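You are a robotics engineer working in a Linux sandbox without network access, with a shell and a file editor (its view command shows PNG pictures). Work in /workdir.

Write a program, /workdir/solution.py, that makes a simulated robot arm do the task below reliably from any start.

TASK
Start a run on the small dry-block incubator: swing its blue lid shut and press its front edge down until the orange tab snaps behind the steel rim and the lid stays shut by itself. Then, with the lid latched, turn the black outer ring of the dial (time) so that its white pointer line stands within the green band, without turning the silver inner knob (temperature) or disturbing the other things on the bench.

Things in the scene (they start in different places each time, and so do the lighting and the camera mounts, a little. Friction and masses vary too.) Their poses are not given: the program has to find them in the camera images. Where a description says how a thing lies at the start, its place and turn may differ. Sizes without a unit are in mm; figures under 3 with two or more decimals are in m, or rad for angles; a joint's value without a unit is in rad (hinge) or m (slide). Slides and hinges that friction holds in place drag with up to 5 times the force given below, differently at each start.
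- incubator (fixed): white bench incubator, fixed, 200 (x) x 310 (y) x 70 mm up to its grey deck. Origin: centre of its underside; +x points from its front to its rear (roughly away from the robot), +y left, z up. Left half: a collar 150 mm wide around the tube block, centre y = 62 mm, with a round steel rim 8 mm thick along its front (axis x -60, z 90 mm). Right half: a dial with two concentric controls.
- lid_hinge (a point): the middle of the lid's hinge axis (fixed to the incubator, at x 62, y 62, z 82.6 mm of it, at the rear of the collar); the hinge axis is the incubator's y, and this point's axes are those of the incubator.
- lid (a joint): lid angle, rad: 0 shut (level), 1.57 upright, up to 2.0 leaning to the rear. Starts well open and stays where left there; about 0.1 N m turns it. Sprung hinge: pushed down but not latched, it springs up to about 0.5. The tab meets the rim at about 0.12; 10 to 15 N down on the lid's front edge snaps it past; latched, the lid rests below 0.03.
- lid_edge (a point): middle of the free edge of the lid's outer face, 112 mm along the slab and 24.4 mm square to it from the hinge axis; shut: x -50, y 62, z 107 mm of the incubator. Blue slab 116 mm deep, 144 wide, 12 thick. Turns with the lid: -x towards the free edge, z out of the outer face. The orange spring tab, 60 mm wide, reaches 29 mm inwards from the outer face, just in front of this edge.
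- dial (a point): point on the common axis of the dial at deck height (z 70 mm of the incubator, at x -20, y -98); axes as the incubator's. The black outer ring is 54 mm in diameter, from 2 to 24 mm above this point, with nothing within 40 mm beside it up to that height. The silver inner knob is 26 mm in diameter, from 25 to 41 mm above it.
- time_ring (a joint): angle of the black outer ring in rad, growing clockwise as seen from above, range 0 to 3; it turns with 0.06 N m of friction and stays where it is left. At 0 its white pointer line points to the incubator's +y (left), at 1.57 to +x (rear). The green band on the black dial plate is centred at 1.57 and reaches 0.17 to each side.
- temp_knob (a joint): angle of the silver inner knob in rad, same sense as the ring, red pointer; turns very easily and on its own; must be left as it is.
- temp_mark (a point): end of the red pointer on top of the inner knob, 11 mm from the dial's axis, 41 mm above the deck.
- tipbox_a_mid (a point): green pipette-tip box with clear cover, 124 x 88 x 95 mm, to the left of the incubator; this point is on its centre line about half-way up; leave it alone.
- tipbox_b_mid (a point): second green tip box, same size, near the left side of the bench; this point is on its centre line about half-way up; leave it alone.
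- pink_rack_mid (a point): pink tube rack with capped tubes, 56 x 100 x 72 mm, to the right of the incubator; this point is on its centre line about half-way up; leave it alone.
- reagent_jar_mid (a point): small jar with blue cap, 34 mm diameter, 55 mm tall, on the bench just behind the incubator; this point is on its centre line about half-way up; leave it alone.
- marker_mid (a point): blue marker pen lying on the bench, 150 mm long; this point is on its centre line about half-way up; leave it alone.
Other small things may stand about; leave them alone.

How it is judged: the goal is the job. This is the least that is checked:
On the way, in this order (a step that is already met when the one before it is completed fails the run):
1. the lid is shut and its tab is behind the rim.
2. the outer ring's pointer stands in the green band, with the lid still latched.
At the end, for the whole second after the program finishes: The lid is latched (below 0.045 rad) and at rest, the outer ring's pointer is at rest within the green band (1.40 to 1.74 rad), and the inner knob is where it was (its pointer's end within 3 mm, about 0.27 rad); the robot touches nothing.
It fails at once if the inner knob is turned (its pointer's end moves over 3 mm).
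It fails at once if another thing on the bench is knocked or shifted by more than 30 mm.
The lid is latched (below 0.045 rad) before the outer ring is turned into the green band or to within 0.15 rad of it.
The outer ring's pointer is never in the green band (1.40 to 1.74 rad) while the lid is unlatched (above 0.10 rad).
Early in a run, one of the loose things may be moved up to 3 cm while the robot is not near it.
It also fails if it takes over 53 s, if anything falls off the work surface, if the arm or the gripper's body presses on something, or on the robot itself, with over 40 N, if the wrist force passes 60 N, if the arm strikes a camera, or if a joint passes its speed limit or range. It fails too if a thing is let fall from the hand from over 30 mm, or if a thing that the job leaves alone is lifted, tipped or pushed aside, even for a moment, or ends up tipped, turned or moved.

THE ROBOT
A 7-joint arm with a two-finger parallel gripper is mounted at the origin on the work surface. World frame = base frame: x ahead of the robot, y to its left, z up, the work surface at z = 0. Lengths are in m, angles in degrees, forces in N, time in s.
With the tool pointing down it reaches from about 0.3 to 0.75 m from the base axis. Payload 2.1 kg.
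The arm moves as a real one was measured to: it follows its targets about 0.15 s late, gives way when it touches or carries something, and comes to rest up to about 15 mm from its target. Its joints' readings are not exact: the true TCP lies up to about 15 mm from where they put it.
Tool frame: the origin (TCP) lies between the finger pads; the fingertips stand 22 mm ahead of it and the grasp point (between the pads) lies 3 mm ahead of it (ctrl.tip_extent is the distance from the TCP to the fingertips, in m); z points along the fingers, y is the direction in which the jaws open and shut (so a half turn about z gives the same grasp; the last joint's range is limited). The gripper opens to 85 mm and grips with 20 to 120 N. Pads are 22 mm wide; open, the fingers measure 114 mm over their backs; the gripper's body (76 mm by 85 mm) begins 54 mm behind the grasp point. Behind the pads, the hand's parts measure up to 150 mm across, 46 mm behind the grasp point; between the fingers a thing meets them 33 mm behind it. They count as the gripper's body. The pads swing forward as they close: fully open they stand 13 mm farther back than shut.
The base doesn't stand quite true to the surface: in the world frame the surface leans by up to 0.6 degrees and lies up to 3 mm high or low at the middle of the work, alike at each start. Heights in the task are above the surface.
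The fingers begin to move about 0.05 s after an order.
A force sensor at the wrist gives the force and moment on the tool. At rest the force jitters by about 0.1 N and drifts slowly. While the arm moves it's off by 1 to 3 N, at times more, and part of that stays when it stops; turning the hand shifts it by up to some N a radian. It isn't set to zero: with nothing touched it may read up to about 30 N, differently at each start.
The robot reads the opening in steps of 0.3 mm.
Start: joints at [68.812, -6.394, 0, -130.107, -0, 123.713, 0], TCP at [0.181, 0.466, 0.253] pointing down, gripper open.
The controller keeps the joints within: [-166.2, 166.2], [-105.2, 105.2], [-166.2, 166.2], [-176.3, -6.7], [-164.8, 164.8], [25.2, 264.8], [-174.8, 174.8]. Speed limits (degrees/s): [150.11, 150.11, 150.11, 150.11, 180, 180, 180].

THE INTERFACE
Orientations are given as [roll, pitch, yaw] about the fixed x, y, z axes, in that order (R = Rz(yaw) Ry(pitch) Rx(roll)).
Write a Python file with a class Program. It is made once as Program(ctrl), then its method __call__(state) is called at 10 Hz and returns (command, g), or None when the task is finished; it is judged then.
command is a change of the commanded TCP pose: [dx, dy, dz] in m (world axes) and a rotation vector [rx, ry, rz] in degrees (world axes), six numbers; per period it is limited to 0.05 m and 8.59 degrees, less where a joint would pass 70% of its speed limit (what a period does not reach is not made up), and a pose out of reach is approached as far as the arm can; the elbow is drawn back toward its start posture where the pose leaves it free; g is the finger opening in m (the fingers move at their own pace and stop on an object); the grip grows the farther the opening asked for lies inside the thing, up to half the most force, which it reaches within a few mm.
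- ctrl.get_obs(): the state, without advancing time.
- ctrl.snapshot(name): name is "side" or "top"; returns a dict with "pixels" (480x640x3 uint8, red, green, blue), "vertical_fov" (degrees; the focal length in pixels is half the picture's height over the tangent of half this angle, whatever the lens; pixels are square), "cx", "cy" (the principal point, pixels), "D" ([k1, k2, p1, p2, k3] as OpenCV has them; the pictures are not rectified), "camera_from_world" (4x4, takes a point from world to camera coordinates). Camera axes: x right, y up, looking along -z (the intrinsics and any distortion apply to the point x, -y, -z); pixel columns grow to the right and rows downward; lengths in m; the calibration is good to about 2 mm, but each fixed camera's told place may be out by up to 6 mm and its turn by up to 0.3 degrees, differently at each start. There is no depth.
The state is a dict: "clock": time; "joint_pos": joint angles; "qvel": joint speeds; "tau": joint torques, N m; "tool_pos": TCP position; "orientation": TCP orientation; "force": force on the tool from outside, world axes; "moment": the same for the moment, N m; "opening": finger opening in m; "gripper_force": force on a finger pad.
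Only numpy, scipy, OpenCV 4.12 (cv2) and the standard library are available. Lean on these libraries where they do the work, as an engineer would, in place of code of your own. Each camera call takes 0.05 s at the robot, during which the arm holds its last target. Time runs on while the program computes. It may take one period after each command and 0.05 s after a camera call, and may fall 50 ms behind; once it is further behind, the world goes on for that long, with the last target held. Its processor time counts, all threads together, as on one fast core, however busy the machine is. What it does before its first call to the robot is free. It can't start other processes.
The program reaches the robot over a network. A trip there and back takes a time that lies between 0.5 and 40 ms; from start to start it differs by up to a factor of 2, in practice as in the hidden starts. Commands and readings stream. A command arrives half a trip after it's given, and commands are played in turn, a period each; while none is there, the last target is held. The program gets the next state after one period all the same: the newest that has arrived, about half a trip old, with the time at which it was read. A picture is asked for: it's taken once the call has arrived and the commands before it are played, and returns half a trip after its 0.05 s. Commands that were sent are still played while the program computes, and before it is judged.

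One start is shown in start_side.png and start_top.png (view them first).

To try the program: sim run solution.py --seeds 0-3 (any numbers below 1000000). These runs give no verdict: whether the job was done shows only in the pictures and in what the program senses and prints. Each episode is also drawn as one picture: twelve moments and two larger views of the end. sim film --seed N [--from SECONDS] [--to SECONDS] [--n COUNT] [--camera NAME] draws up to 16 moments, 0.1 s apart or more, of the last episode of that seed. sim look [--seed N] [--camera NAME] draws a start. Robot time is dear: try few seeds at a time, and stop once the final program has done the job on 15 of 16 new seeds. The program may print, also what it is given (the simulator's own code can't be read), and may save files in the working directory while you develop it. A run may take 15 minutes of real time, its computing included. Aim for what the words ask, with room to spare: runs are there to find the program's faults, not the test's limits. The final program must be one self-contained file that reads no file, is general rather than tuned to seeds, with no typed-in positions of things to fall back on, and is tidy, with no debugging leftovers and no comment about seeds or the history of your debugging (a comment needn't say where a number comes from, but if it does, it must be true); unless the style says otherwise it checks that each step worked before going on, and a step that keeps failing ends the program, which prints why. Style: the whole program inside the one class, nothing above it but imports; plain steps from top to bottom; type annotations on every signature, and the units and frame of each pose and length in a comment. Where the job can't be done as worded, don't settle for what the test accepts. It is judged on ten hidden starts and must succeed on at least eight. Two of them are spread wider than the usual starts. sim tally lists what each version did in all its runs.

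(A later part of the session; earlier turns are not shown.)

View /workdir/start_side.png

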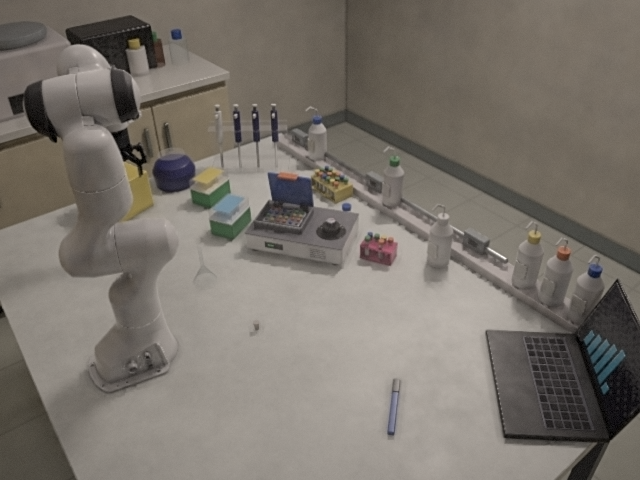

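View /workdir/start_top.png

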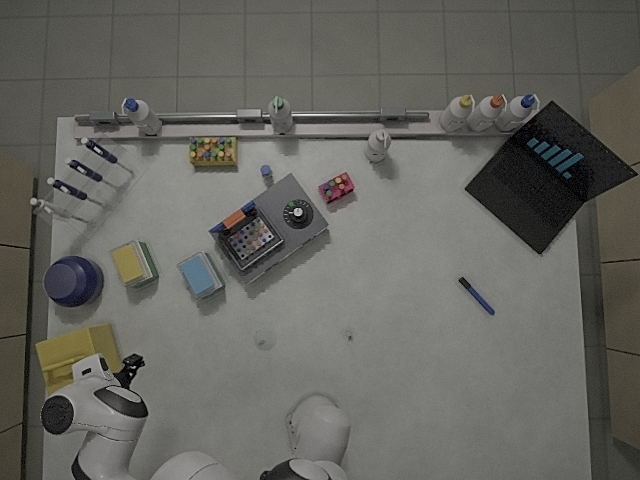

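```bash
cd /workdir; cat > head.py <<'E'
from collections.abc import Generator

import cv2
import numpy as np
from numpy.typing import ArrayLike
from scipy import ndimage, optimize
from scipy.spatial.transform import Rotation


class Program:
    DIAL = np.array([-0.020, -0.098, 0.070])
    HINGE = np.array([0.062, 0.062, 0.0826])
    PLATE_RADIUS = 0.046
    RING_HEIGHT = 0.024
    def __init__(self, ctrl):
        self.ctrl=ctrl; self.steps=self.run(); self.log=[]; self.tag=''; self.pics=[]
    def __call__(self,state):
        self.state=state
        c=next(self.steps,None)
        self.log.append((self.tag,state,self.cmd.copy(),self.cyaw))
        if c is None:
            import pickle
            pickle.dump((self.log,self.dial,self.yaw,self.pics),open('data/x_%d.pkl'%(self.dial[0]*1e4),'wb')); print('%d'%(self.dial[0]*1e4))
        return c
    def send(self,p,yaw):
        d=p-self.cmd; self.cmd=p.copy(); dy=yaw-self.cyaw; self.cyaw=yaw
        return np.r_[d,0,0,np.degrees(dy)],self.g
    def tcp(self,p): return self.to_world(np.array(p))+[0,0,.022]
    def go(self,pts,T,yaw=None,wait=0):
        P=np.vstack([self.cmd]+[self.tcp(p) for p in pts]); L=np.r_[0,np.cumsum(np.linalg.norm(np.diff(P,axis=0),axis=1)+1e-9)]
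        y0=self.cyaw; yaw=y0 if yaw is None else yaw; n=int(T*10)
        for i in range(1,n+1+wait):
            u=(1-np.cos(np.pi*min(i/n,1)))/2
            yield self.send(np.array([np.interp(u*L[-1],L,P[:,k]) for k in range(3)]),y0+u*(yaw-y0))
    def push(self,d,v,F,dist):
        d=Rotation.from_euler('z',self.yaw).apply(d); f0=self.state['force']
        for i in range(int(dist/v*10)):
            if -(self.state['force']-f0)@d>F: break
            yield self.send(self.cmd+d*v/10,self.cyaw)
        for i in range(5): yield self.send(self.cmd,self.cyaw)
    def run(self):
        self.cmd=self.state['tool_pos']+[0,0,.002]; self.cyaw=np.radians(self.state['orientation'][2]); self.g=0.
        top=self.picture('top',2)
        self.dial,b=self.find_dial(top); self.yaw=(self.find_yaw(top,self.dial,b)+np.pi)%(2*np.pi)-np.pi
        a=self.read_lid([top]); r=self.read_ring(top,self.dial); print(self.dial,self.yaw,a,r)
        e=self.on_lid(a,.112,0.,.0244); c=self.on_lid(a,.086,0.,.0244); x=max(e[0],c[0])+.011+.03
        self.tag='travel'
        yield from self.go([[x,.062,.25]],3,self.yaw,5)
        self.tag='down'
        yield from self.go([[x,.062,c[2]]],1.2,None,5)
        self.tag='swing'
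        yield from self.go([self.on_lid(t,np.interp(t,[.4,1.2],[.1,.086]),0.,.0244)+[.011,0,0] for t in np.linspace(min(a,1.57),.35,15)],3.5,None,5)
        self.tag='press'
        yield from self.push([0,0,-1],.02,22,.09)
        self.tag='lift'
        yield from self.go([[-.03,.062,.16]],1,None,5)
        self.pics.append([self.picture(n,1) for n in('top','side')]); print(self.read_lid(self.pics[-1][1:]))
        self.tag='tox'
        yield from self.go([[-.105,.01,.15],[-.105,.01,.083]],2,None,5)
        self.tag='probex'
        yield from self.push([1,0,0],.02,8,.07)
        self.tag='toy'
        yield from self.go([[-.105,.01,.083],[-.105,-.04,.15],[.04,-.055,.15],[.04,-.055,.083]],4,None,5)
        self.tag='probey'
        yield from self.push([0,1,0],.02,8,.07)
        self.tag='up'
        yield from self.go([[.04,-.055,.083],[.04,-.055,.15]],1.5,None,5)
        self.tag='rot'
        yield from self.go([[.04,-.055,.15]],1.5,self.yaw-1,5)
        yield from self.go([[.0,.08,.2]],1.5,self.yaw,5)
        self.pics.append([self.picture(n,1) for n in('top','side')])

E
cat head.py vision_part.py > exp.py; sim run exp.py --seeds 1
cat > pl.py <<'E'
import pickle,sys,numpy as np
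from scipy.spatial.transform import Rotation as R
np.set_printoptions(precision=1,suppress=True,linewidth=200,floatmode='fixed',sign=' ')
log,dial,yaw,pics=pickle.load(open(sys.argv[1],'rb')); Q=R.from_euler('z',-yaw)
loc=lambda p:(Q.apply(p-dial)+[-.02,-.098,.07-.022])*1e3
f0=log[0][1]['force'];m0=log[0][1]['moment']
for tag,s,c,cy in log:
    if len(sys.argv)>2 and tag not in sys.argv[2:]: continue
    o=s['orientation']
    print(f"{s['clock']:5.1f} {tag:7s}",loc(s['tool_pos']),loc(c)-loc(s['tool_pos']),Q.apply(s['force']-f0),'%.2f'%(s['moment']-m0)[2],np.array([o[0]%360-180,o[1],o[2]-np.degrees(yaw),np.degrees(cy)-o[2]]),'%.1f %.0f'%(s['opening']*1e3,s['gripper_force']))
E
python3 pl.py data/x_*.pkl
```

```text
seed 1: ran (32.22 s)
  peaks (forces smoothed over 0.04 s; joint_speed as a share of its limit): {'wrist_N': 29.85, 'joint_speed': 0.32}
  printed:
    [0.47543841 0.02246963 0.07      ] 0.6239552075879726 1.82 0.6778799731959615
    0.0
    4754
seed 1 drawn, picture: /workdir/pics/film_15_1.png
1 run
  0.0 travel  [ -0.0 434.3 229.0] [ 0.4 -1.0  2.1] [ 0.0  0.0  0.0] 0.00 [ 0.0  0.3 33.1 -0.1] 85.4 0
  0.2 travel  [ -0.0 434.3 229.0] [ 1.7 -4.1  2.2] [-0.0  0.1 -0.0] -0.00 [ 0.0  0.3 33.1 -0.4] 80.0 0
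  0.3 travel  [ -0.0 434.3 229.0] [ 3.8 -9.1  2.5] [ 0.1  0.1 -0.1] -0.00 [-0.0  0.3 33.1 -0.8] 66.1 0
  0.4 travel  [   0.2  433.8  229.0] [  6.4 -15.7   2.8] [-0.3  0.6  0.3] -0.01 [ 0.0  0.3 33.0 -1.4] 51.5 0
  0.5 travel  [   2.1  431.0  229.0] [  8.2 -21.6   3.3] [-0.1  1.2  0.6] -0.01 [ 0.0  0.3 32.6 -1.8] 36.3 0
  0.6 travel  [   5.8  425.1  229.0] [  8.9 -26.4   3.8] [ 0.1  0.9 -0.4] -0.00 [ 0.1  0.3 31.8 -1.9] 20.3 0
  0.7 travel  [  10.5  417.3  229.0] [  9.3 -30.8   4.5] [-0.1  0.5 -1.0] 0.01 [ 0.1  0.3 30.8 -2.0] 4.7 0
  0.8 travel  [  16.0  407.9  229.0] [  9.5 -35.2   5.2] [-0.2  0.3  0.2] 0.00 [ 0.2  0.3 29.7 -2.1] 0.0 0
  0.9 travel  [  22.0  396.9  229.0] [  9.8 -39.3   5.9] [ 0.2  1.3 -0.6] -0.01 [ 0.3  0.3 28.7 -2.4] 0.0 0
  1.0 travel  [  28.4  383.8  229.2] [ 10.2 -42.6   6.5] [-0.8  0.4  0.4] -0.00 [ 0.3  0.2 27.5 -2.7] 0.0 0
  1.1 travel  [  35.1  368.9  229.9] [ 10.7 -45.0   6.7] [-0.6  1.2 -0.5] -0.00 [ 0.3  0.2 26.2 -3.0] 0.0 0
  1.2 travel  [  42.0  352.5  230.9] [ 11.3 -46.9   6.6] [ 0.0  0.5 -1.0] -0.00 [ 0.3  0.0 24.8 -3.2] 0.0 0
  1.3 travel  [  49.0  335.0  231.9] [ 12.1 -48.2   6.6] [-0.3  1.1  1.3] -0.01 [ 0.3 -0.1 23.3 -3.4] 0.0 0
  1.4 travel  [  55.6  316.4  232.5] [ 13.5 -48.8   7.0] [ 0.6  0.2 -0.1] -0.01 [ 0.3 -0.1 21.8 -3.5] 0.0 0
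  1.5 travel  [  61.5  297.0  232.6] [ 15.6 -48.9   7.9] [-0.3  0.6  0.1] -0.01 [ 0.3 -0.2 20.1 -3.6] 0.0 0
  1.6 travel  [  67.4  277.2  233.3] [ 17.7 -48.5   8.2] [ 0.1  2.4 -1.4] -0.01 [ 0.3 -0.3 18.5 -3.7] 0.0 0
  1.7 travel  [  74.0  257.6  235.7] [ 19.2 -48.1   6.7] [-1.1  0.4 -0.8] 0.00 [ 0.4 -0.6 16.8 -3.7] 0.0 0
  1.8 travel  [  80.8  238.0  238.8] [ 20.1 -47.4   4.7] [-0.3  1.4  1.0] -0.02 [ 0.4 -1.0 15.1 -3.6] 0.0 0
  1.9 travel  [  88.2  218.5  240.9] [ 20.3 -46.1   3.5] [ 0.2  0.4  1.0] -0.02 [ 0.3 -1.3 13.4 -3.6] 0.0 0
  2.0 travel  [  96.0  199.2  241.8] [ 19.6 -44.2   3.4] [-0.6  0.1 -0.4] -0.02 [ 0.2 -1.5 11.7 -3.4] 0.0 0
  2.1 travel  [ 104.2  180.4  242.2] [ 18.2 -41.7   3.9] [-0.7  0.9 -0.2] -0.02 [ 0.0 -1.6 10.1 -3.3] 0.0 0
  2.2 travel  [ 112.2  162.1  242.6] [ 16.5 -38.6   4.3] [ 1.0  0.8 -0.6] -0.03 [-0.3 -1.7  8.6 -3.1] 0.0 0
  2.3 travel  [ 119.3  144.7  243.2] [ 15.1 -34.9   4.3] [ 0.3 -0.3  0.7] -0.02 [-0.5 -1.7  7.2 -2.9] 0.0 0
  2.4 travel  [ 125.8  128.2  244.1] [ 13.8 -30.7   4.1] [-0.7 -0.3  0.5] -0.01 [-0.8 -1.7  5.8 -2.7] 0.0 0
  2.5 travel  [ 131.6  113.2  245.0] [ 12.4 -26.3   3.8] [-0.2  1.0  0.5] -0.02 [-1.1 -1.7  4.6 -2.4] 0.0 0
  2.6 travel  [ 136.9  100.2  245.6] [ 10.7 -22.1   3.6] [-0.6  0.5  1.0] -0.02 [-1.2 -1.6  3.4 -2.0] 0.0 0
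  2.7 travel  [ 141.6   89.0  246.1] [  8.9 -17.9   3.5] [-1.0 -0.7  0.4] -0.01 [-1.2 -1.6  2.4 -1.6] 0.0 0
  2.8 travel  [ 145.8   79.4  246.4] [  6.8 -13.4   3.4] [-0.8  0.1  0.7] -0.03 [-1.2 -1.5  1.5 -1.1] 0.0 0
  2.9 travel  [ 149.2   71.5  246.6] [ 4.6 -8.5  3.4] [-0.9  0.1 -0.1] -0.03 [-1.2 -1.4  0.7 -0.6] 0.0 0
  3.0 travel  [ 151.9   65.3  246.7] [ 2.4 -3.3  3.3] [-1.0  0.6  0.0] -0.02 [-1.2 -1.4  0.1 -0.1] 0.0 0
  3.1 travel  [ 153.8   61.2  246.8] [ 0.5  0.8  3.2] [-0.7 -0.3 -0.2] -0.02 [-1.2 -1.3 -0.3  0.3] 0.0 0
  3.2 travel  [ 154.9   59.4  246.8] [-0.7  2.6  3.2] [-0.4 -0.2 -0.4] -0.02 [-1.2 -1.3 -0.5  0.5] 0.0 0
  3.3 travel  [ 155.5   59.6  246.7] [-1.2  2.4  3.3] [-0.6  0.6 -0.1] -0.02 [-1.2 -1.2 -0.4  0.4] 0.0 0
  3.4 travel  [ 155.6   60.3  246.7] [-1.3  1.7  3.3] [-0.6  0.3  0.1] -0.02 [-1.2 -1.2 -0.4  0.4] 0.0 0
  3.5 travel  [ 155.7   60.6  246.7] [-1.4  1.4  3.3] [-0.7  0.6 -0.0] -0.02 [-1.1 -1.2 -0.4  0.4] 0.0 0
  3.6 down    [ 155.7   60.5  246.7] [-1.4  1.5  1.8] [-0.6  0.5 -0.1] -0.02 [-1.1 -1.2 -0.4  0.4] 0.0 0
  3.7 down    [ 155.7   60.5  246.6] [-1.4  1.5 -2.7] [-0.5  0.4 -0.2] -0.01 [-1.0 -1.2 -0.4  0.4] 0.0 0
  3.8 down    [ 155.7   60.6  246.3] [-1.4  1.4 -9.5] [-0.7  0.5  0.0] -0.01 [-1.0 -1.2 -0.4  0.4] 0.0 0
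  3.9 down    [ 155.5   60.7  244.7] [ -1.2   1.3 -17.2] [-1.2  0.7  0.5] -0.02 [-0.9 -1.0 -0.4  0.4] 0.0 0
  4.0 down    [ 155.0   60.7  240.1] [ -0.7   1.3 -23.5] [-0.7  0.9  0.0] -0.02 [-0.9 -0.5 -0.4  0.4] 0.0 0
  4.1 down    [ 153.5   60.7  232.2] [  0.8   1.3 -27.2] [-0.1  0.2  0.5] -0.02 [-0.9  0.2 -0.4  0.4] 0.0 0
  4.2 down    [ 151.7   60.8  221.7] [  2.6   1.2 -28.4] [-0.5 -0.2  0.3] -0.02 [-0.8  1.0 -0.4  0.4] 0.0 0
  4.3 down    [ 151.4   60.6  209.7] [  2.8   1.4 -27.2] [ 0.1 -0.5 -0.0] -0.03 [-0.9  1.3 -0.4  0.4] 0.0 0
  4.4 down    [ 151.4   60.6  197.2] [  2.9   1.4 -24.0] [-0.7  0.7  1.1] -0.00 [-0.9  1.4 -0.4  0.4] 0.0 0
  4.5 down    [ 151.4   60.5  185.4] [  2.9   1.5 -19.4] [-0.3  0.6  0.3] -0.02 [-0.9  1.5 -0.4  0.4] 0.0 0
  4.6 down    [ 151.4   60.5  175.1] [  2.8   1.5 -13.7] [-0.3 -0.2  0.4] -0.03 [-0.9  1.5 -0.4  0.4] 0.0 0
  4.7 down    [ 151.6   60.5  167.0] [ 2.7  1.5 -7.0] [-0.7 -0.8 -0.5] -0.03 [-0.9  1.4 -0.4  0.4] 0.0 0
  4.8 down    [ 151.8   60.4  161.3] [ 2.5  1.6 -1.3] [-0.6  0.3 -0.0] -0.03 [-0.9  1.4 -0.4  0.4] 0.0 0
  4.9 down    [ 152.1   60.4  158.4] [ 2.1  1.6  1.5] [-0.8  0.3 -0.3] -0.02 [-0.9  1.4 -0.4  0.4] 0.0 0
  5.0 down    [ 152.5   60.5  158.0] [ 1.8  1.5  1.9] [-0.8  0.4  0.5] -0.03 [-0.9  1.3 -0.4  0.4] 0.0 0
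  5.1 down    [ 152.7   60.5  158.0] [ 1.6  1.5  1.9] [-0.6  0.2  0.2] -0.02 [-0.8  1.2 -0.4  0.4] 0.0 0
  5.2 down    [ 152.7   60.6  158.0] [ 1.5  1.4  1.9] [-0.6  0.2  0.3] -0.02 [-0.8  1.2 -0.4  0.4] 0.0 0
  5.3 swing   [ 152.8   60.8  157.9] [ 1.1  1.2  2.0] [-0.6  0.4  0.3] -0.04 [-0.7  1.2 -0.4  0.4] 0.0 0
  5.4 swing   [ 152.8   60.9  157.9] [ 0.0  1.1  2.2] [-0.8  0.3  0.2] -0.02 [-0.7  1.2 -0.4  0.4] 0.0 0
  5.5 swing   [ 152.8   61.0  157.8] [-1.7  1.0  2.6] [-0.6  0.3  0.4] -0.02 [-0.6  1.2 -0.4  0.4] 0.0 0
  5.6 swing   [ 152.8   61.0  157.8] [-4.1  1.0  3.0] [-0.7  0.4  0.3] -0.03 [-0.6  1.2 -0.4  0.4] 0.0 0
  5.7 swing   [ 152.6   60.9  157.6] [-7.0  1.1  3.7] [-0.8  0.4  0.1] -0.02 [-0.5  1.2 -0.5  0.5] 0.0 0
  5.8 swing   [ 151.8   60.7  156.8] [-9.9  1.3  5.0] [-0.8  0.3  0.1] -0.02 [-0.5  1.3 -0.5  0.5] 0.0 0
  5.9 swing   [ 150.0   60.6  155.9] [-12.5   1.4   6.6] [-0.4  0.9 -0.3] -0.02 [-0.4  1.5 -0.6  0.6] 0.0 0
  6.0 swing   [ 147.2   60.6  155.8] [-14.6   1.4   7.4] [-0.5  0.4  0.0] -0.01 [-0.4  1.6 -0.6  0.6] 0.0 0
  6.1 swing   [ 143.5   60.8  156.5] [-16.3   1.2   7.6] [-0.1  0.8 -0.0] -0.02 [-0.3  1.6 -0.7  0.7] 0.0 0
  6.2 swing   [ 139.0   61.0  157.6] [-17.7   1.0   7.4] [-0.4  0.6  0.3] -0.03 [-0.2  1.6 -0.8  0.8] 0.0 0
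  6.3 swing   [ 133.7   61.3  158.6] [-18.8   0.7   7.3] [-0.4  0.2 -0.2] -0.02 [-0.1  1.6 -0.9  0.9] 0.0 0
  6.4 swing   [ 128.0   61.5  159.5] [-19.9   0.5   7.5] [-0.0  0.6  0.5] -0.02 [ 0.0  1.7 -0.9  0.9] 0.0 0
  6.5 swing   [ 122.0   61.7  160.4] [-21.0   0.3   7.7] [ 0.3 -0.1  0.5] -0.03 [ 0.1  1.6 -0.9  0.9] 0.0 0
  6.6 swing   [ 117.4   61.8  162.4] [-23.6   0.2   7.1] [ 1.0  0.1  0.6] -0.02 [ 0.2  1.4 -0.9  0.9] 0.0 1
  6.7 swing   [ 111.6   61.9  164.6] [-25.4   0.1   6.4] [ 0.1 -0.2  2.6] -0.02 [ 0.3  1.2 -1.0  1.0] -0.0 1
  6.8 swing   [ 104.6   62.0  166.3] [-26.2  -0.0   5.5] [ 1.4  0.5  0.8] -0.02 [ 0.4  1.2 -1.0  1.0] 0.0 1
  6.9 swing   [  97.0   62.2  167.6] [-26.5  -0.2   4.3] [ 1.0  0.3  1.5] -0.02 [ 0.5  1.2 -1.0  1.0] 0.0 1
  7.0 swing   [  89.9   62.3  169.2] [-27.3  -0.3   2.6] [ 1.1  0.1  2.0] -0.02 [ 0.5  1.1 -1.1  1.1] 0.0 1
  7.1 swing   [  82.2   62.4  170.4] [-27.6  -0.4   1.4] [ 1.7  1.0  3.2] -0.02 [ 0.6  1.1 -1.1  1.1] 0.0 1
  7.2 swing   [  74.0   62.5  170.9] [-27.1  -0.5   0.3] [ 0.8  0.2  2.5] -0.03 [ 0.6  1.1 -1.1  1.1] 0.0 1
  7.3 swing   [  65.5   62.6  170.7] [-26.2  -0.6  -0.7] [ 0.3 -0.1  2.5] -0.01 [ 0.7  1.2 -1.1  1.1] 0.0 1
  7.4 swing   [  56.8   62.7  169.7] [-24.8  -0.7  -1.4] [ 0.2 -0.3  1.9] -0.01 [ 0.7  1.3 -1.1  1.1] 0.0 1
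  7.5 swing   [  48.5   62.8  167.9] [-23.3  -0.8  -1.8] [ 0.4 -0.5  1.3] -0.02 [ 0.7  1.3 -1.1  1.1] 0.0 1
  7.6 swing   [  40.8   62.9  165.6] [-21.9  -0.9  -2.1] [ 1.0  0.1 -0.6] -0.03 [ 0.7  1.4 -1.1  1.1] 0.0 1
  7.7 swing   [  33.8   63.1  162.9] [-20.6  -1.1  -2.3] [ 1.3 -0.1  0.0] -0.03 [ 0.8  1.3 -1.1  1.1] 0.0 1
  7.8 swing   [  27.3   63.3  160.3] [-19.4  -1.3  -2.6] [ 1.2  0.6  0.7] -0.04 [ 0.8  1.3 -1.1  1.1] 0.0 1
  7.9 swing   [  21.3   63.5  157.8] [-17.9  -1.5  -3.2] [ 1.0  0.2  0.6] -0.02 [ 0.8  1.3 -1.1  1.1] 0.0 1
  8.0 swing   [  15.7   63.7  155.3] [-16.3  -1.7  -3.5] [ 1.1  0.8  0.8] -0.03 [ 0.8  1.3 -1.1  1.1] 0.0 1
  8.1 swing   [  10.5   63.8  152.6] [-14.6  -1.8  -3.6] [ 1.3  0.4  0.6] -0.03 [ 0.8  1.2 -1.1  1.1] 0.0 1
  8.2 swing   [   6.0   63.9  149.7] [-12.9  -1.9  -3.2] [ 1.5  0.8 -0.1] -0.03 [ 0.8  1.2 -1.1  1.1] 0.0 1
  8.3 swing   [   2.2   64.0  147.0] [-11.1  -2.0  -2.9] [ 1.0  0.8  0.9] -0.03 [ 0.8  1.1 -1.1  1.1] -0.0 1
  8.4 swing   [ -1.0  64.1 144.5] [-9.5 -2.1 -2.2] [ 1.4  0.1  0.9] -0.02 [ 0.8  1.1 -1.1  1.1] -0.0 1
  8.5 swing   [ -3.5  64.1 142.2] [-8.1 -2.1 -1.3] [ 1.1  0.2  0.8] -0.03 [ 0.8  1.1 -1.1  1.1] -0.0 1
  8.6 swing   [ -5.4  64.2 140.2] [-6.9 -2.2 -0.2] [ 1.3  0.8  0.6] -0.02 [ 0.8  1.0 -1.0  1.0] -0.0 1
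  8.7 swing   [ -6.7  64.2 138.7] [-5.8 -2.2  1.1] [ 0.9  0.3  0.7] -0.03 [ 0.8  1.0 -1.0  1.0] -0.0 1
  8.8 swing   [ -7.6  64.2 137.6] [-4.9 -2.2  2.2] [ 1.2  0.4  0.9] -0.02 [ 0.7  1.0 -1.0  1.0] -0.0 1
  8.9 swing   [ -8.0  64.3 137.1] [-4.5 -2.3  2.7] [ 0.9  0.6  0.7] -0.02 [ 0.7  1.0 -1.0  1.0] -0.0 1
  9.0 swing   [ -8.1  64.3 137.1] [-4.5 -2.3  2.7] [ 0.8  0.6  0.8] -0.03 [ 0.7  0.9 -1.0  1.0] -0.0 1
  9.1 swing   [ -8.2  64.3 137.1] [-4.4 -2.3  2.7] [ 0.9  0.4  0.9] -0.03 [ 0.7  0.9 -1.0  1.0] -0.0 1
  9.2 swing   [ -8.2  64.2 137.1] [-4.4 -2.2  2.7] [ 0.8  0.6  0.9] -0.03 [ 0.7  1.0 -1.0  1.0] -0.0 1
  9.3 press   [ -8.2  64.2 137.1] [-4.4 -2.2  0.7] [ 1.0  0.7  0.9] -0.03 [ 0.7  1.0 -1.0  1.0] -0.0 1
  9.4 press   [ -8.2  64.2 137.1] [-4.3 -2.2 -1.3] [ 1.1  0.8  1.1] -0.04 [ 0.6  1.0 -1.0  1.0] -0.0 1
  9.5 press   [ -8.4  64.3 136.8] [-4.1 -2.3 -3.0] [ 0.9  0.6  1.3] -0.03 [ 0.6  0.9 -1.0  1.0] -0.0 1
  9.6 press   [ -9.1  64.3 135.7] [-3.4 -2.3 -3.9] [ 0.9  0.8  1.4] -0.03 [ 0.6  0.9 -1.0  1.0] -0.0 1
  9.7 press   [-10.0  64.4 134.4] [-2.6 -2.4 -4.6] [ 1.0  0.6  1.6] -0.04 [ 0.6  0.9 -1.0  1.0] -0.0 1
  9.8 press   [-10.8  64.4 133.1] [-1.8 -2.4 -5.3] [ 0.5  0.2  1.8] -0.02 [ 0.6  0.8 -1.0  1.0] -0.0 1
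  9.9 press   [-11.5  64.5 132.0] [-1.1 -2.5 -6.2] [ 0.2  0.5  1.4] -0.03 [ 0.5  0.7 -1.0  1.0] -0.0 1
 10.0 press   [-12.2  64.5 130.7] [-0.4 -2.5 -6.9] [ 0.0  0.3  1.8] -0.03 [ 0.5  0.7 -1.0  1.0] -0.0 1
 10.1 press   [-13.0  64.5 129.0] [ 0.4 -2.5 -7.1] [-0.6  0.4  2.6] -0.02 [ 0.5  0.8 -1.0  1.0] -0.0 1
 10.2 press   [-13.9  64.6 126.9] [ 1.4 -2.6 -7.1] [-1.2  0.1  2.9] -0.02 [ 0.5  0.9 -1.0  1.0] -0.0 1
 10.3 press   [-14.9  64.6 124.8] [ 2.3 -2.6 -7.0] [-1.7 -0.1  2.8] -0.01 [ 0.5  1.0 -1.0  1.0] -0.0 1
 10.4 press   [-15.7  64.6 122.7] [ 3.1 -2.6 -6.9] [-2.5  0.2  3.0] -0.02 [ 0.6  1.2 -1.0  1.0] -0.0 1
 10.5 press   [-16.5  64.6 120.6] [ 3.9 -2.6 -6.8] [-2.7 -0.1  3.1] -0.01 [ 0.6  1.3 -1.0  1.0] -0.0 1
 10.6 press   [-17.2  64.6 118.6] [ 4.7 -2.6 -6.8] [-2.7  0.1  2.8] -0.02 [ 0.6  1.4 -1.0  1.0] -0.0 1
 10.7 press   [-17.4  64.6 117.5] [ 4.8 -2.6 -7.7] [-6.3  1.2 10.4] -0.01 [ 0.6  1.4 -1.0  1.0] -0.0 5
 10.8 press   [-17.4  64.6 117.5] [ 4.8 -2.6 -9.7] [-6.3  1.2 10.9] -0.01 [ 0.6  1.4 -1.0  1.0] -0.0 5
 10.9 press   [-17.4  64.6 117.5] [  4.9  -2.6 -11.7] [-5.5  1.0 12.0] -0.01 [ 0.6  1.4 -1.0  1.0] -0.0 6
 11.0 press   [-17.5  64.6 117.4] [  4.9  -2.6 -13.6] [-6.4  1.2 14.2] -0.01 [ 0.5  1.4 -1.0  1.0] -0.0 7
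 11.1 press   [-17.7  64.6 116.9] [  5.1  -2.6 -15.1] [-5.6  1.0 11.9] -0.00 [ 0.5  1.3 -1.0  1.0] -0.0 5
 11.2 press   [-18.8  64.7 113.8] [  6.2  -2.7 -14.0] [-4.9  0.4  6.4] -0.01 [ 0.5  1.3 -1.0  1.0] -0.0 2
 11.3 press   [-18.7  64.6 107.7] [ 6.1 -2.6 -7.9] [-18.5   2.8  49.9] 0.05 [ 0.5  1.2 -1.0  1.0] 0.0 28
 11.4 press   [-18.3  64.5 108.1] [ 5.8 -2.5 -8.3] [-8.9  0.8 20.4] 0.01 [ 0.4  1.1 -1.0  1.0] -0.0 11
 11.5 press   [-18.3  64.4 108.2] [ 5.7 -2.4 -8.4] [-8.7  1.6 16.2] 0.01 [ 0.4  1.1 -1.0  1.0] -0.0 8
 11.6 press   [-18.3  64.4 108.2] [ 5.7 -2.4 -8.4] [-8.8  1.9 15.9] 0.01 [ 0.4  1.1 -1.0  1.0] -0.0 8
 11.7 press   [-18.3  64.4 108.2] [ 5.7 -2.4 -8.4] [-8.8  1.5 16.0] 0.01 [ 0.4  1.1 -1.0  1.0] -0.0 8
 11.8 lift    [-18.3  64.4 108.2] [ 5.3 -2.4 -6.9] [-8.9  1.6 15.9] -0.00 [ 0.4  1.1 -1.0  1.0] -0.0 8
 11.9 lift    [-18.3  64.4 108.2] [ 4.0 -2.4 -2.7] [-8.8  1.5 16.0] 0.01 [ 0.4  1.1 -1.0  1.0] -0.0 8
 12.0 lift    [-18.3  64.4 108.2] [ 2.1 -2.4  4.0] [-8.7  1.4 15.7] 0.01 [ 0.4  1.1 -1.0  1.0] -0.0 8
 12.1 lift    [-18.2  64.4 108.4] [-0.4 -2.4 12.2] [-7.8  1.6 10.5] -0.01 [ 0.4  1.1 -0.9  0.9] -0.0 5
 12.2 lift    [-18.1  64.4 108.6] [-3.2 -2.4 21.3] [-3.0  1.1  2.1] -0.03 [ 0.4  1.1 -0.9  0.9] -0.0 1
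 12.3 lift    [-17.3  64.0 110.3] [-6.7 -2.0 28.9] [-0.5  0.3 -0.7] -0.02 [ 0.3  0.8 -0.9  0.9] -0.0 0
 12.4 lift    [-14.9  62.9 116.0] [-11.5  -0.9  31.6] [-0.8  0.2  0.3] -0.02 [ 0.2  0.1 -0.9  0.9] 0.0 0
 12.5 lift    [-14.4  62.1 124.9] [-14.0  -0.1  29.3] [-0.8  0.8  1.0] -0.02 [ 0.1 -0.5 -0.9  0.9] 0.0 0
 12.6 lift    [-16.2  62.0 135.3] [-13.4   0.0  23.2] [-0.5  0.5  0.1] -0.03 [ 0.1 -0.6 -0.9  0.9] 0.0 0
 12.7 lift    [-18.5  62.1 145.2] [-11.5  -0.1  14.8] [-1.3 -0.0  1.3] -0.02 [ 0.1 -0.7 -0.9  0.9] 0.0 0
 12.8 lift    [-20.5  62.3 152.7] [-9.5 -0.3  7.3] [-0.6  0.5  0.4] -0.03 [ 0.2 -0.8 -0.9  0.9] 0.0 0
 12.9 lift    [-21.9  62.5 156.6] [-8.1 -0.5  3.4] [-0.4  0.0  0.4] -0.02 [ 0.2 -0.8 -0.9  0.9] 0.0 0
 13.0 lift    [-22.8  62.7 157.1] [-7.2 -0.7  2.9] [-1.0 -0.1  0.5] -0.03 [ 0.2 -0.8 -0.9  0.9] 0.0 0
 13.1 lift    [-23.6  62.9 156.4] [-6.4 -0.9  3.6] [-0.5  0.6  0.0] -0.02 [ 0.2 -0.7 -0.9  0.9] 0.0 0
 13.2 lift    [-23.8  63.0 156.1] [-6.2 -1.0  3.9] [-0.7  0.3  0.1] -0.03 [ 0.2 -0.6 -0.9  0.9] 0.0 0
 13.3 tox     [-23.8  62.9 156.1] [-7.0 -1.5  3.7] [-0.6  0.2  0.1] -0.02 [ 0.2 -0.6 -0.9  0.9] 0.0 0
 13.5 tox     [-23.8  62.9 156.1] [-9.3 -3.1  3.4] [-0.6  0.4  0.2] -0.03 [ 0.2 -0.6 -0.9  0.9] 0.0 0
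 13.6 tox     [-24.0  62.6 156.1] [-13.1  -5.5   3.0] [-0.7  0.4  0.0] -0.02 [ 0.2 -0.6 -0.9  0.9] 0.0 0
 13.7 tox     [-25.0  61.6 155.4] [-17.4  -8.2   2.9] [-0.7  0.6 -0.1] -0.02 [ 0.2 -0.5 -0.9  0.9] 0.0 0
 13.8 tox     [-27.5  59.6 154.0] [-21.5 -10.7   3.5] [-0.2 -0.3 -0.4] -0.02 [ 0.3 -0.3 -0.9  0.9] 0.0 0
 13.9 tox     [-31.6  56.5 152.5] [-25.1 -13.0   3.9] [-0.5  0.6  0.2] -0.02 [ 0.3 -0.1 -1.0  1.0] 0.0 0
 14.0 tox     [-37.3  52.4 151.3] [-28.2 -15.0   4.0] [-0.5  0.1 -0.5] -0.01 [ 0.4  0.0 -1.0  1.0] 0.0 0
 14.1 tox     [-44.5  47.0 150.3] [-30.3 -16.1   3.8] [-0.1  0.2 -0.1] -0.02 [ 0.4  0.1 -1.0  1.0] 0.0 0
< truncated lines 149-172 >
...2 [ 0.1  0.6 -0.4  0.4] 0.0 0
 16.6 probex  [-99.6  11.1  83.4] [10.6 -1.1 -0.4] [-0.5  0.3  0.2] -0.01 [ 0.0  0.6 -0.2  0.2] 0.0 0
 16.7 probex  [-97.7  10.8  83.2] [10.7 -0.8 -0.2] [-0.9  0.5  0.1] -0.03 [-0.0  0.6 -0.1  0.1] 0.0 0
 16.8 probex  [-95.8  10.6  83.1] [10.8 -0.6 -0.1] [-0.8  0.6 -0.2] -0.03 [-0.1  0.7  0.0 -0.0] 0.0 0
 16.9 probex  [-93.8  10.3  83.0] [10.8 -0.3 -0.0] [-0.6  0.0  0.2] -0.03 [-0.2  0.7  0.2 -0.2] 0.0 0
 17.0 probex  [-91.8  10.1  83.0] [10.8 -0.1 -0.0] [-0.8  0.2  0.1] -0.02 [-0.2  0.7  0.3 -0.3] 0.0 0
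 17.1 probex  [-89.8  10.1  83.0] [10.8 -0.1 -0.0] [-0.7  0.3 -0.1] -0.02 [-0.2  0.7  0.3 -0.3] 0.0 0
 17.2 probex  [-87.7  10.1  83.0] [10.7 -0.1 -0.0] [-0.7  0.5 -0.3] -0.02 [-0.2  0.7  0.4 -0.4] 0.0 0
 17.3 probex  [-85.7  10.1  83.0] [10.7 -0.1 -0.0] [-0.7 -0.0 -0.3] -0.02 [-0.2  0.7  0.4 -0.4] 0.0 0
 17.4 probex  [-83.6  10.1  83.0] [10.6 -0.1  0.0] [-0.9  0.2 -0.2] -0.03 [-0.2  0.7  0.5 -0.5] 0.0 0
 17.5 probex  [-81.6  10.1  83.0] [10.6 -0.1  0.0] [-0.5  0.1 -0.1] -0.03 [-0.2  0.6  0.5 -0.5] 0.0 0
 17.6 probex  [-79.5  10.1  83.0] [10.5 -0.1  0.0] [-0.8  0.6 -0.1] -0.02 [-0.2  0.6  0.6 -0.6] 0.0 0
 17.7 probex  [-77.4  10.1  82.9] [10.4 -0.1  0.1] [-0.3  0.5 -0.2] -0.01 [-0.2  0.6  0.6 -0.6] 0.0 0
 17.8 probex  [-76.5  10.1  82.5] [11.5 -0.1  0.5] [-2.8  0.2  0.7] -0.02 [-0.2  0.7  0.6 -0.6] -0.0 1
 17.9 probex  [-76.3  10.2  81.9] [13.3 -0.2  1.1] [-5.1  0.2  2.7] -0.01 [-0.2  0.7  0.6 -0.6] -0.0 2
 18.0 probex  [-76.2  10.2  81.8] [15.2 -0.2  1.2] [-8.5  0.3  4.9] 0.01 [-0.2  0.7  0.7 -0.7] -0.0 4
 18.1 probex  [-76.1  10.2  81.8] [15.1 -0.2  1.2] [-10.2   0.0   5.6] 0.02 [-0.2  0.7  0.7 -0.7] -0.0 5
 18.2 probex  [-76.0  10.1  81.8] [15.0 -0.1  1.2] [-12.0   0.3   7.2] 0.02 [-0.2  0.7  0.7 -0.7] -0.0 6
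 18.3 probex  [-76.0  10.1  81.8] [15.0 -0.1  1.2] [-12.1   0.4   6.9] 0.03 [-0.2  0.8  0.7 -0.7] -0.0 6
 18.4 probex  [-76.0  10.1  81.8] [15.0 -0.1  1.2] [-12.2   0.4   6.9] 0.02 [-0.2  0.8  0.7 -0.7] -0.0 6
 18.5 probex  [-76.0  10.1  81.8] [15.0 -0.1  1.2] [-12.0   0.4   6.9] 0.03 [-0.2  0.8  0.7 -0.7] -0.0 6
 18.6 toy     [-76.0  10.1  81.8] [14.5 -0.1  1.2] [-11.9   0.5   6.8] 0.01 [-0.2  0.8  0.7 -0.7] -0.0 6
 18.7 toy     [-76.0  10.1  81.8] [12.9 -0.1  1.2] [-12.0   0.5   6.7] 0.03 [-0.2  0.8  0.7 -0.7] -0.0 6
 18.8 toy     [-76.0  10.1  81.8] [10.3 -0.1  1.2] [-12.0   0.7   6.8] 0.02 [-0.2  0.8  0.7 -0.7] -0.0 6
 18.9 toy     [-76.0  10.1  81.8] [ 6.7 -0.1  1.2] [-11.5   1.0   6.6] 0.01 [-0.2  0.8  0.7 -0.7] -0.0 5
 19.0 toy     [-76.1  10.1  81.8] [ 2.1 -0.1  1.2] [-10.3   1.5   6.0] 0.03 [-0.2  0.8  0.6 -0.6] -0.0 5
 19.1 toy     [-76.3  10.1  81.7] [-3.3 -0.1  1.3] [-6.5  1.3  3.1] 0.00 [-0.2  0.8  0.6 -0.6] -0.0 3
 19.2 toy     [-76.5  10.1  81.6] [-9.6 -0.1  1.4] [-1.7  0.5  0.4] -0.01 [-0.2  0.8  0.5 -0.5] 0.0 0
 19.3 toy     [-77.4   9.6  81.2] [-16.1   0.4   1.8] [-0.1 -0.1  0.4] -0.03 [-0.1  0.9  0.4 -0.4] 0.0 0
 19.4 toy     [-81.4   9.3  79.1] [-20.3   0.7   3.9] [-0.1  0.2  0.3] -0.02 [ 0.0  1.2  0.1 -0.1] 0.0 0
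 19.5 toy     [-88.0   9.4  76.5] [-17.0  -2.9  11.2] [-0.2  0.6 -0.1] -0.02 [ 0.2  1.6 -0.3  0.3] 0.0 0
 19.6 toy     [-95.4   9.7  75.2] [-9.6 -9.0 20.4] [-1.1  0.8 -0.3] -0.02 [ 0.4  1.8 -0.5  0.5] 0.0 0
 19.7 toy     [-100.4    8.3   77.1] [ -4.6 -13.9  26.9] [-1.6  0.9 -0.6] -0.02 [ 0.3  1.6 -0.6  0.6] 0.0 0
 19.8 toy     [-99.7   3.3  83.6] [ -5.3 -15.6  29.3] [-0.0 -0.5 -0.1] -0.01 [ 0.0  0.6 -0.7  0.7] 0.0 0
 19.9 toy     [-98.9  -2.8  91.7] [ -6.1 -16.4  30.5] [-1.0  0.3  0.0] -0.02 [-0.3 -0.3 -0.8  0.8] 0.0 0
 20.0 toy     [-99.4  -8.9 100.5] [ -5.6 -17.6  31.4] [-1.2  0.8 -0.8] -0.02 [-0.3 -0.7 -0.9  0.9] 0.0 0
 20.1 toy     [-99.2 -15.4 110.5] [ -5.8 -18.6  31.4] [-1.1  1.3 -0.1] -0.02 [-0.3 -0.9 -1.0  1.0] 0.0 0
 20.2 toy     [-98.7 -22.3 120.9] [ -3.5 -18.0  29.1] [-0.6  1.5  0.2] -0.02 [-0.2 -1.1 -1.0  1.0] 0.0 0
 20.3 toy     [-98.5 -29.7 131.1] [  9.3 -11.9  18.9] [-1.1  0.2 -0.4] -0.02 [-0.2 -1.2 -1.0  1.0] 0.0 0
 20.4 toy     [-97.4 -36.7 140.9] [21.4 -6.3  9.1] [-0.9 -0.0 -0.4] -0.03 [-0.2 -1.3 -1.1  1.1] 0.0 0
 20.5 toy     [-92.2 -41.2 148.4] [29.6 -3.2  1.6] [-1.0  0.1  1.0] -0.02 [-0.5 -1.6 -1.0  1.0] 0.0 0
 20.6 toy     [-84.0 -43.6 152.3] [34.7 -2.1 -2.3] [-2.3 -0.0 -0.2] -0.03 [-0.9 -1.9 -0.6  0.6] 0.0 0
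 20.7 toy     [-73.3 -44.7 153.3] [37.2 -2.4 -3.3] [-1.2 -0.1  0.5] -0.02 [-1.2 -1.8  0.2 -0.2] 0.0 0
 20.8 toy     [-60.5 -46.0 152.8] [37.4 -2.5 -2.8] [-1.4  0.3 -0.2] -0.02 [-1.3 -1.6  0.9 -0.9] 0.0 0
 20.9 toy     [-46.7 -47.7 151.7] [36.4 -2.1 -1.7] [-1.9 -0.2 -0.5] -0.03 [-1.3 -1.4  1.3 -1.3] 0.0 0
 21.0 toy     [-32.7 -49.7 150.7] [34.9 -1.4 -0.7] [-0.6  0.1  0.3] -0.02 [-1.3 -1.4  1.4 -1.4] 0.0 0
 21.1 toy     [-19.0 -51.5 149.9] [33.2 -0.9  0.1] [-0.4  0.7 -0.1] -0.03 [-1.3 -1.5  1.5 -1.5] 0.0 0
 21.2 toy     [ -6.0 -52.9 149.5] [31.8 -0.7  0.5] [-1.5  0.7 -0.4] -0.01 [-1.3 -1.5  1.5 -1.5] 0.0 0
 21.3 toy     [  6.4 -54.1 149.5] [30.5 -0.6  0.5] [-1.5  0.2 -0.3] -0.02 [-1.3 -1.5  1.5 -1.5] 0.0 0
 21.4 toy     [ 18.2 -55.3 149.6] [21.8  0.3 -6.9] [-0.6  0.5  0.4] -0.02 [-1.3 -1.5  1.5 -1.5] 0.0 0
 21.5 toy     [ 29.4 -56.4 149.5] [ 10.6   1.4 -16.6] [-0.5  0.6  0.0] -0.01 [-1.3 -1.5  1.5 -1.5] 0.0 0
 21.6 toy     [ 37.1 -57.1 146.2] [  2.9   2.1 -22.4] [-0.5  0.2  1.0] -0.01 [-1.2 -1.3  1.5 -1.5] 0.0 0
 21.7 toy     [ 37.0 -56.6 137.2] [  3.0   1.6 -21.7] [-0.5 -0.5  1.8] -0.03 [-0.7 -0.4  1.5 -1.5] 0.0 0
 21.8 toy     [ 33.9 -55.1 126.5] [  6.1   0.1 -18.4] [-0.7  0.4  0.5] -0.01 [-0.2  0.6  1.5 -1.5] 0.0 0
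 21.9 toy     [ 33.4 -54.9 117.6] [  6.6  -0.1 -16.1] [-1.2  0.7  0.2] -0.02 [-0.0  1.0  1.5 -1.5] 0.0 0
 22.0 toy     [ 34.0 -55.1 110.1] [  6.0   0.1 -14.2] [-0.8  0.4 -0.1] -0.02 [ 0.0  1.1  1.5 -1.5] 0.0 0
 22.1 toy     [ 34.6 -55.4 103.5] [  5.4   0.4 -12.1] [-0.1  0.3 -0.4] -0.02 [ 0.0  1.1  1.5 -1.5] 0.0 0
 22.2 toy     [ 35.1 -55.6  97.5] [ 4.9  0.6 -9.8] [-0.1  0.1  0.3] -0.03 [ 0.1  1.2  1.5 -1.5] 0.0 0
 22.3 toy     [ 35.5 -55.8  92.4] [ 4.5  0.8 -7.3] [-0.6 -0.4  0.1] -0.02 [ 0.1  1.2  1.5 -1.5] 0.0 0
 22.4 toy     [ 35.8 -55.9  88.2] [ 4.2  0.9 -4.7] [-0.8 -0.0 -0.2] -0.03 [ 0.1  1.2  1.5 -1.5] 0.0 0
 22.5 toy     [ 36.0 -56.0  85.1] [ 4.0  1.0 -2.1] [-0.9  0.1  0.3] -0.01 [ 0.1  1.2  1.5 -1.5] 0.0 0
 22.6 toy     [ 36.2 -56.1  83.0] [ 3.8  1.1 -0.0] [-0.5  0.3  0.2] -0.02 [ 0.1  1.2  1.5 -1.5] 0.0 0
 22.7 toy     [ 36.3 -56.1  82.0] [ 3.7  1.1  1.0] [-0.7  0.2  0.0] -0.02 [ 0.1  1.2  1.5 -1.5] 0.0 0
 22.8 toy     [ 36.4 -56.2  81.9] [ 3.6  1.2  1.1] [-0.5  0.2  0.4] -0.03 [ 0.1  1.2  1.5 -1.5] 0.0 0
 22.9 toy     [ 36.4 -56.2  81.9] [ 3.6  1.2  1.1] [-0.4  0.3  0.2] -0.02 [ 0.0  1.1  1.5 -1.5] 0.0 0
 23.0 toy     [ 36.4 -56.2  81.9] [ 3.6  1.2  1.1] [-0.4  0.3  0.3] -0.02 [ 0.0  1.1  1.5 -1.5] 0.0 0
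 23.1 probey  [ 36.5 -56.2  81.9] [ 3.5  3.2  1.1] [-0.4  0.2  0.3] -0.02 [ 0.0  1.1  1.5 -1.5] 0.0 0
 23.2 probey  [ 36.5 -56.2  81.9] [ 3.5  5.2  1.1] [-0.4  0.2  0.2] -0.02 [ 0.0  1.1  1.5 -1.5] 0.0 0
 23.3 probey  [ 36.6 -55.8  81.9] [ 3.4  6.8  1.1] [-0.8  0.1  0.4] -0.02 [ 0.1  1.1  1.5 -1.5] 0.0 0
 23.4 probey  [ 37.3 -54.4  81.9] [ 2.7  7.4  1.1] [-0.5  0.2  0.2] -0.03 [ 0.1  1.1  1.5 -1.5] 0.0 0
 23.5 probey  [ 38.0 -52.3  81.7] [ 2.0  7.3  1.3] [-0.4 -0.0 -0.1] -0.02 [ 0.1  1.1  1.5 -1.5] 0.0 0
 23.6 probey  [ 38.2 -50.4  81.2] [ 1.8  7.4  1.8] [-0.6 -0.0  0.3] -0.02 [ 0.2  1.2  1.5 -1.5] 0.0 0
 23.7 probey  [ 38.2 -48.5  80.7] [ 1.8  7.5  2.3] [-1.0 -0.0 -0.1] -0.02 [ 0.2  1.2  1.5 -1.5] 0.0 0
 23.8 probey  [ 38.5 -46.9  80.3] [ 1.5  7.9  2.7] [-3.8 -5.0  2.6] 0.07 [ 0.2  1.2  1.4 -1.4] -0.0 3
 23.9 probey  [ 38.5 -46.9  80.3] [ 1.5  9.9  2.7] [-2.2 -3.0  1.9] 0.00 [ 0.2  1.2  1.4 -1.4] -0.0 1
 24.0 probey  [ 38.5 -46.9  80.3] [  1.5  11.9   2.7] [-2.5 -3.7  2.7] 0.04 [ 0.2  1.2  1.3 -1.3] -0.0 2
 24.1 probey  [ 38.5 -46.8  80.3] [  1.5  13.8   2.7] [-2.9 -5.3  2.6] 0.03 [ 0.2  1.2  1.2 -1.2] -0.0 3
 24.2 probey  [ 38.5 -46.6  80.3] [  1.5  15.6   2.7] [-3.1 -6.6  2.6] 0.05 [ 0.2  1.2  1.2 -1.2] -0.0 3
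 24.3 probey  [ 38.4 -46.5  80.3] [  1.6  15.5   2.7] [-3.5 -8.7  2.3] 0.06 [ 0.1  1.1  1.1 -1.1] -0.0 4
 24.4 probey  [ 38.4 -46.4  80.3] [  1.6  15.4   2.7] [-3.5 -9.7  2.0] 0.08 [ 0.1  1.0  1.0 -1.0] -0.0 5
 24.5 probey  [ 38.4 -46.4  80.3] [  1.6  15.4   2.7] [-3.3 -9.6  1.8] 0.07 [ 0.1  0.9  1.0 -1.0] -0.0 5
 24.6 probey  [ 38.4 -46.4  80.3] [  1.6  15.4   2.7] [-3.4 -9.7  1.9] 0.08 [ 0.0  0.9  1.0 -1.0] -0.0 5
 24.7 probey  [ 38.4 -46.4  80.3] [  1.6  15.4   2.7] [-3.3 -9.6  2.0] 0.07 [ 0.0  0.9  1.0 -1.0] -0.0 5
 24.8 up      [ 38.4 -46.4  80.3] [  1.6  14.4   2.7] [-3.5 -9.6  2.0] 0.07 [ 0.0  0.9  1.0 -1.0] -0.0 5
 24.9 up      [ 38.4 -46.4  80.3] [  1.6  11.4   2.7] [-3.5 -9.6  2.1] 0.08 [ 0.0  0.9  1.0 -1.0] -0.0 5
 25.0 up      [ 38.4 -46.4  80.3] [ 1.6  6.7  2.7] [-3.6 -9.7  2.0] 0.08 [ 0.0  0.9  1.0 -1.0] -0.0 5
 25.1 up      [ 38.4 -46.5  80.3] [ 1.6  0.4  2.7] [-3.1 -7.9  2.1] 0.06 [ 0.0  0.9  0.9 -0.9] -0.0 4
 25.2 up      [ 38.3 -46.7  80.3] [ 1.7 -7.1  2.7] [-1.8 -4.3  2.1] 0.02 [ 0.0  0.9  0.9 -0.9] -0.0 2
 25.3 up      [ 38.2 -47.0  80.3] [ 1.8 -8.0 10.1] [ 0.0 -0.2  0.7] -0.02 [ 0.0  0.9  0.9 -0.9] -0.0 0
 25.4 up      [ 37.7 -48.4  80.4] [ 2.3 -6.6 19.3] [-0.7  1.0  0.1] -0.02 [ 0.0  0.9  0.7 -0.7] 0.0 0
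 25.5 up      [ 38.2 -52.5  82.0] [ 1.8 -2.5 27.2] [-1.0  0.4 -1.4] -0.02 [-0.1  0.7  0.3 -0.3] 0.0 0
 25.6 up      [ 41.9 -56.1  87.1] [-1.9  1.1 31.5] [-0.5 -0.0 -0.9] -0.01 [-0.4  0.1  0.2 -0.2] 0.0 0
 25.7 up      [ 45.5 -57.9  95.4] [-5.5  2.9 31.9] [-1.0 -0.9 -0.9] -0.02 [-0.7 -0.6  0.1 -0.1] 0.0 0
 25.8 up      [ 46.3 -58.3 105.6] [-6.3  3.3 29.4] [-0.8  1.0 -0.3] -0.02 [-0.8 -0.8  0.1 -0.1] 0.0 0
 25.9 up      [ 46.0 -58.2 116.2] [-6.0  3.2 25.1] [-0.2  0.1  0.2] -0.02 [-0.9 -0.9  0.1 -0.1] 0.0 0
 26.0 up      [ 45.3 -57.9 125.6] [-5.3  2.9 20.5] [-0.9  0.2  0.6] -0.03 [-0.9 -0.9  0.1 -0.1] 0.0 0
 26.1 up      [ 44.7 -57.7 133.1] [-4.7  2.7 15.9] [-0.8  0.0 -0.2] -0.02 [-0.9 -0.9  0.1 -0.1] 0.0 0
 26.2 up      [ 44.3 -57.5 138.5] [-4.3  2.5 11.5] [-0.2  0.2  0.1] -0.01 [-0.9 -0.9  0.1 -0.1] 0.0 0
 26.3 up      [ 44.1 -57.4 142.1] [-4.1  2.4  7.9] [-0.1  0.1  0.1] -0.02 [-0.9 -0.9  0.1 -0.1] 0.0 0
 26.4 up      [ 43.9 -57.3 143.8] [-3.9  2.3  6.2] [-1.0  0.2  0.0] -0.03 [-0.9 -0.8  0.1 -0.1] 0.0 0
 26.5 up      [ 43.7 -57.2 144.1] [-3.7  2.2  5.9] [-0.6  0.2 -0.3] -0.03 [-0.9 -0.8  0.1 -0.1] 0.0 0
 26.6 up      [ 43.6 -57.2 144.0] [-3.6  2.2  6.0] [-0.6  0.2 -0.2] -0.03 [-0.9 -0.8  0.1 -0.1] 0.0 0
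 26.7 up      [ 43.6 -57.2 144.0] [-3.6  2.2  6.0] [-0.7  0.2 -0.2] -0.02 [-0.9 -0.8  0.1 -0.1] 0.0 0
 26.8 rot     [ 43.6 -57.2 144.0] [-3.6  2.2  6.0] [-0.7  0.0 -0.2] -0.02 [-0.8 -0.8  0.1 -0.7] 0.0 0
 26.9 rot     [ 43.6 -57.2 144.0] [-3.6  2.2  6.0] [-0.7  0.2 -0.0] -0.03 [-0.8 -0.8  0.1 -2.6] 0.0 0
 27.0 rot     [ 43.6 -57.2 144.0] [-3.6  2.2  6.0] [-0.7  0.2 -0.1] -0.03 [-0.8 -0.8  0.1 -5.6] 0.0 0
 27.1 rot     [ 43.6 -57.2 144.0] [-3.6  2.2  6.0] [-0.9  0.1  0.2] -0.02 [-0.8 -0.8 -0.3 -9.2] 0.0 0
 27.2 rot     [ 43.6 -57.2 144.0] [-3.6  2.2  6.0] [-0.6  0.1  0.2] -0.02 [ -0.8  -0.8  -2.0 -12.3] 0.0 0
 27.3 rot     [ 43.6 -57.2 144.0] [-3.6  2.2  6.0] [-0.8  0.2  0.5] -0.02 [ -0.8  -0.9  -5.0 -14.8] 0.0 0
 27.4 rot     [ 43.6 -57.2 144.0] [-3.6  2.2  6.0] [-0.7  0.4  0.4] -0.02 [ -0.7  -0.9  -9.0 -16.6] 0.0 0
 27.5 rot     [ 43.6 -57.2 144.0] [-3.6  2.2  6.0] [-1.1  0.1  0.5] -0.03 [ -0.6  -1.0 -13.8 -17.8] 0.0 0
 27.6 rot     [ 43.6 -57.2 144.0] [-3.6  2.2  6.0] [-0.6  0.8  0.5] -0.03 [ -0.5  -1.0 -19.2 -18.3] 0.0 0
 27.7 rot     [ 43.6 -57.2 144.0] [-3.6  2.2  6.0] [-1.2  1.2 -0.3] -0.02 [ -0.4  -1.1 -25.0 -18.0] 0.0 0
 27.8 rot     [ 43.6 -57.2 144.0] [-3.6  2.2  6.0] [-1.8  1.0  0.5] -0.03 [ -0.3  -1.1 -30.8 -17.0] 0.0 0
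 27.9 rot     [ 43.6 -57.2 144.0] [-3.6  2.2  6.0] [-1.7  1.1 -0.1] -0.02 [ -0.2  -1.1 -36.5 -15.4] 0.0 0
 28.0 rot     [ 43.6 -57.2 144.0] [-3.6  2.2  6.0] [-0.9  1.1  0.2] -0.03 [ -0.1  -1.1 -41.7 -13.1] 0.0 0
 28.1 rot     [ 43.6 -57.2 144.0] [-3.6  2.2  6.0] [-0.7  1.1  0.2] -0.01 [ -0.0  -1.2 -46.3 -10.3] 0.0 0
 28.2 rot     [ 43.6 -57.2 144.0] [-3.6  2.2  6.0] [-0.8  1.6  0.2] -0.01 [  0.1  -1.2 -50.1  -7.2] 0.0 0
 28.3 rot     [ 43.6 -57.2 144.0] [-3.6  2.2  6.0] [-1.3  0.9 -0.1] -0.01 [  0.1  -1.1 -52.9  -4.4] 0.0 0
 28.4 rot     [ 43.6 -57.2 144.0] [-3.6  2.2  6.0] [-1.4  1.1 -0.1] -0.02 [  0.1  -1.1 -54.5  -2.8] 0.0 0
 28.5 rot     [ 43.6 -57.2 144.0] [-3.6  2.2  6.0] [-1.2  1.1  0.3] -0.02 [  0.2  -1.1 -55.3  -2.0] 0.0 0
 28.6 rot     [ 43.6 -57.2 144.0] [-3.6  2.2  6.0] [-1.3  1.4 -0.1] -0.02 [  0.2  -1.1 -55.6  -1.7] 0.0 0
 28.7 rot     [ 43.6 -57.2 144.0] [-3.6  2.2  6.0] [-1.3  1.4 -0.1] -0.02 [  0.2  -1.1 -55.7  -1.6] 0.0 0
 28.8 rot     [ 43.6 -57.2 144.0] [-4.0  3.7  6.5] [-1.3  1.4 -0.2] -0.00 [  0.2  -1.1 -55.7  -1.0] 0.0 0
 28.9 rot     [ 43.6 -57.2 144.0] [-5.3  8.0  8.2] [-1.3  1.3 -0.2] -0.01 [  0.2  -1.1 -55.7   0.9] 0.0 0
 29.0 rot     [ 43.5 -57.2 144.0] [-7.3 15.1 10.8] [-1.1  1.3 -0.2] -0.02 [  0.2  -1.1 -55.7   3.9] 0.0 0
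 29.1 rot     [ 43.3 -56.2 144.3] [-9.9 23.5 14.0] [-1.0  0.6 -0.6] -0.01 [  0.1  -1.0 -55.6   7.8] 0.0 0
 29.2 rot     [ 43.8 -51.7 146.0] [-13.8  30.4  16.5] [-1.8  1.6 -0.8] -0.01 [ -0.0  -0.9 -54.2  11.2] 0.0 0
 29.3 rot     [ 44.0 -43.4 149.1] [-17.8  35.0  18.2] [-1.7  0.4 -0.2] -0.02 [ -0.1  -0.7 -51.3  13.8] 0.0 0
 29.4 rot     [ 42.2 -32.3 152.8] [-20.1  37.7  19.6] [-0.2  1.1 -0.1] -0.02 [ -0.2  -0.5 -47.3  15.7] 0.0 0
 29.5 rot     [ 38.9 -19.6 157.5] [-20.9  39.2  20.1] [-0.7  0.8 -1.5] -0.01 [ -0.3  -0.4 -42.5  16.8] 0.0 0
 29.6 rot     [ 34.8  -6.0 162.9] [-20.9  39.3  19.8] [-0.5  0.1 -0.2] -0.02 [ -0.5  -0.4 -37.1  17.3] 0.0 0
 29.7 rot     [  30.3    8.2  168.7] [-20.3  38.0  18.8] [-0.4  0.8  0.4] -0.03 [ -0.6  -0.4 -31.3  17.0] 0.0 0
 29.8 rot     [  25.9   22.5  174.5] [-19.2  35.1  17.3] [-1.0  0.9 -0.4] -0.03 [ -0.7  -0.3 -25.4  15.9] 0.0 0
 29.9 rot     [  21.5   36.3  179.8] [-17.7  30.8  15.4] [-2.1 -0.4  0.3] -0.02 [ -0.8  -0.3 -19.8  14.3] 0.0 0
 30.0 rot     [  17.5   48.6  184.7] [-15.7  25.5  13.1] [ 0.1  0.4 -0.0] -0.03 [ -0.8  -0.3 -14.5  12.0] 0.0 0
 30.1 rot     [  13.9   59.1  188.9] [-13.4  19.4  10.5] [-1.1  0.9  0.2] -0.02 [-0.8 -0.3 -9.9  9.3] 0.0 0
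 30.2 rot     [  10.9   67.2  192.3] [-10.9  12.8   7.7] [-0.6  0.9  0.0] -0.02 [-0.9 -0.3 -6.2  6.2] 0.0 0
 30.3 rot     [   8.6   72.8  194.7] [-8.6  7.2  5.3] [-0.3  0.6  0.1] -0.02 [-0.9 -0.3 -3.4  3.4] 0.0 0
 30.4 rot     [   7.3   75.6  195.9] [-7.3  4.4  4.1] [-0.2  0.4 -0.2] -0.03 [-1.0 -0.4 -1.8  1.8] 0.0 0
 30.5 rot     [   6.6   76.3  196.2] [-6.6  3.7  3.8] [-0.8  0.1 -0.0] -0.02 [-1.0 -0.4 -1.1  1.1] 0.0 0
 30.6 rot     [   6.4   76.3  196.0] [-6.4  3.7  4.0] [-0.5  0.1  0.2] -0.03 [-1.0 -0.4 -0.8  0.8] 0.0 0
 30.7 rot     [   6.4   76.3  195.9] [-6.4  3.7  4.1] [-0.4  0.3  0.0] -0.02 [-1.0 -0.4 -0.7  0.7] 0.0 0
 30.8 rot     [   6.4   76.3  195.9] [-6.4  3.7  4.1] [-0.5  0.2 -0.0] -0.03 [-1.0 -0.4 -0.7  0.7] 0.0 0
```

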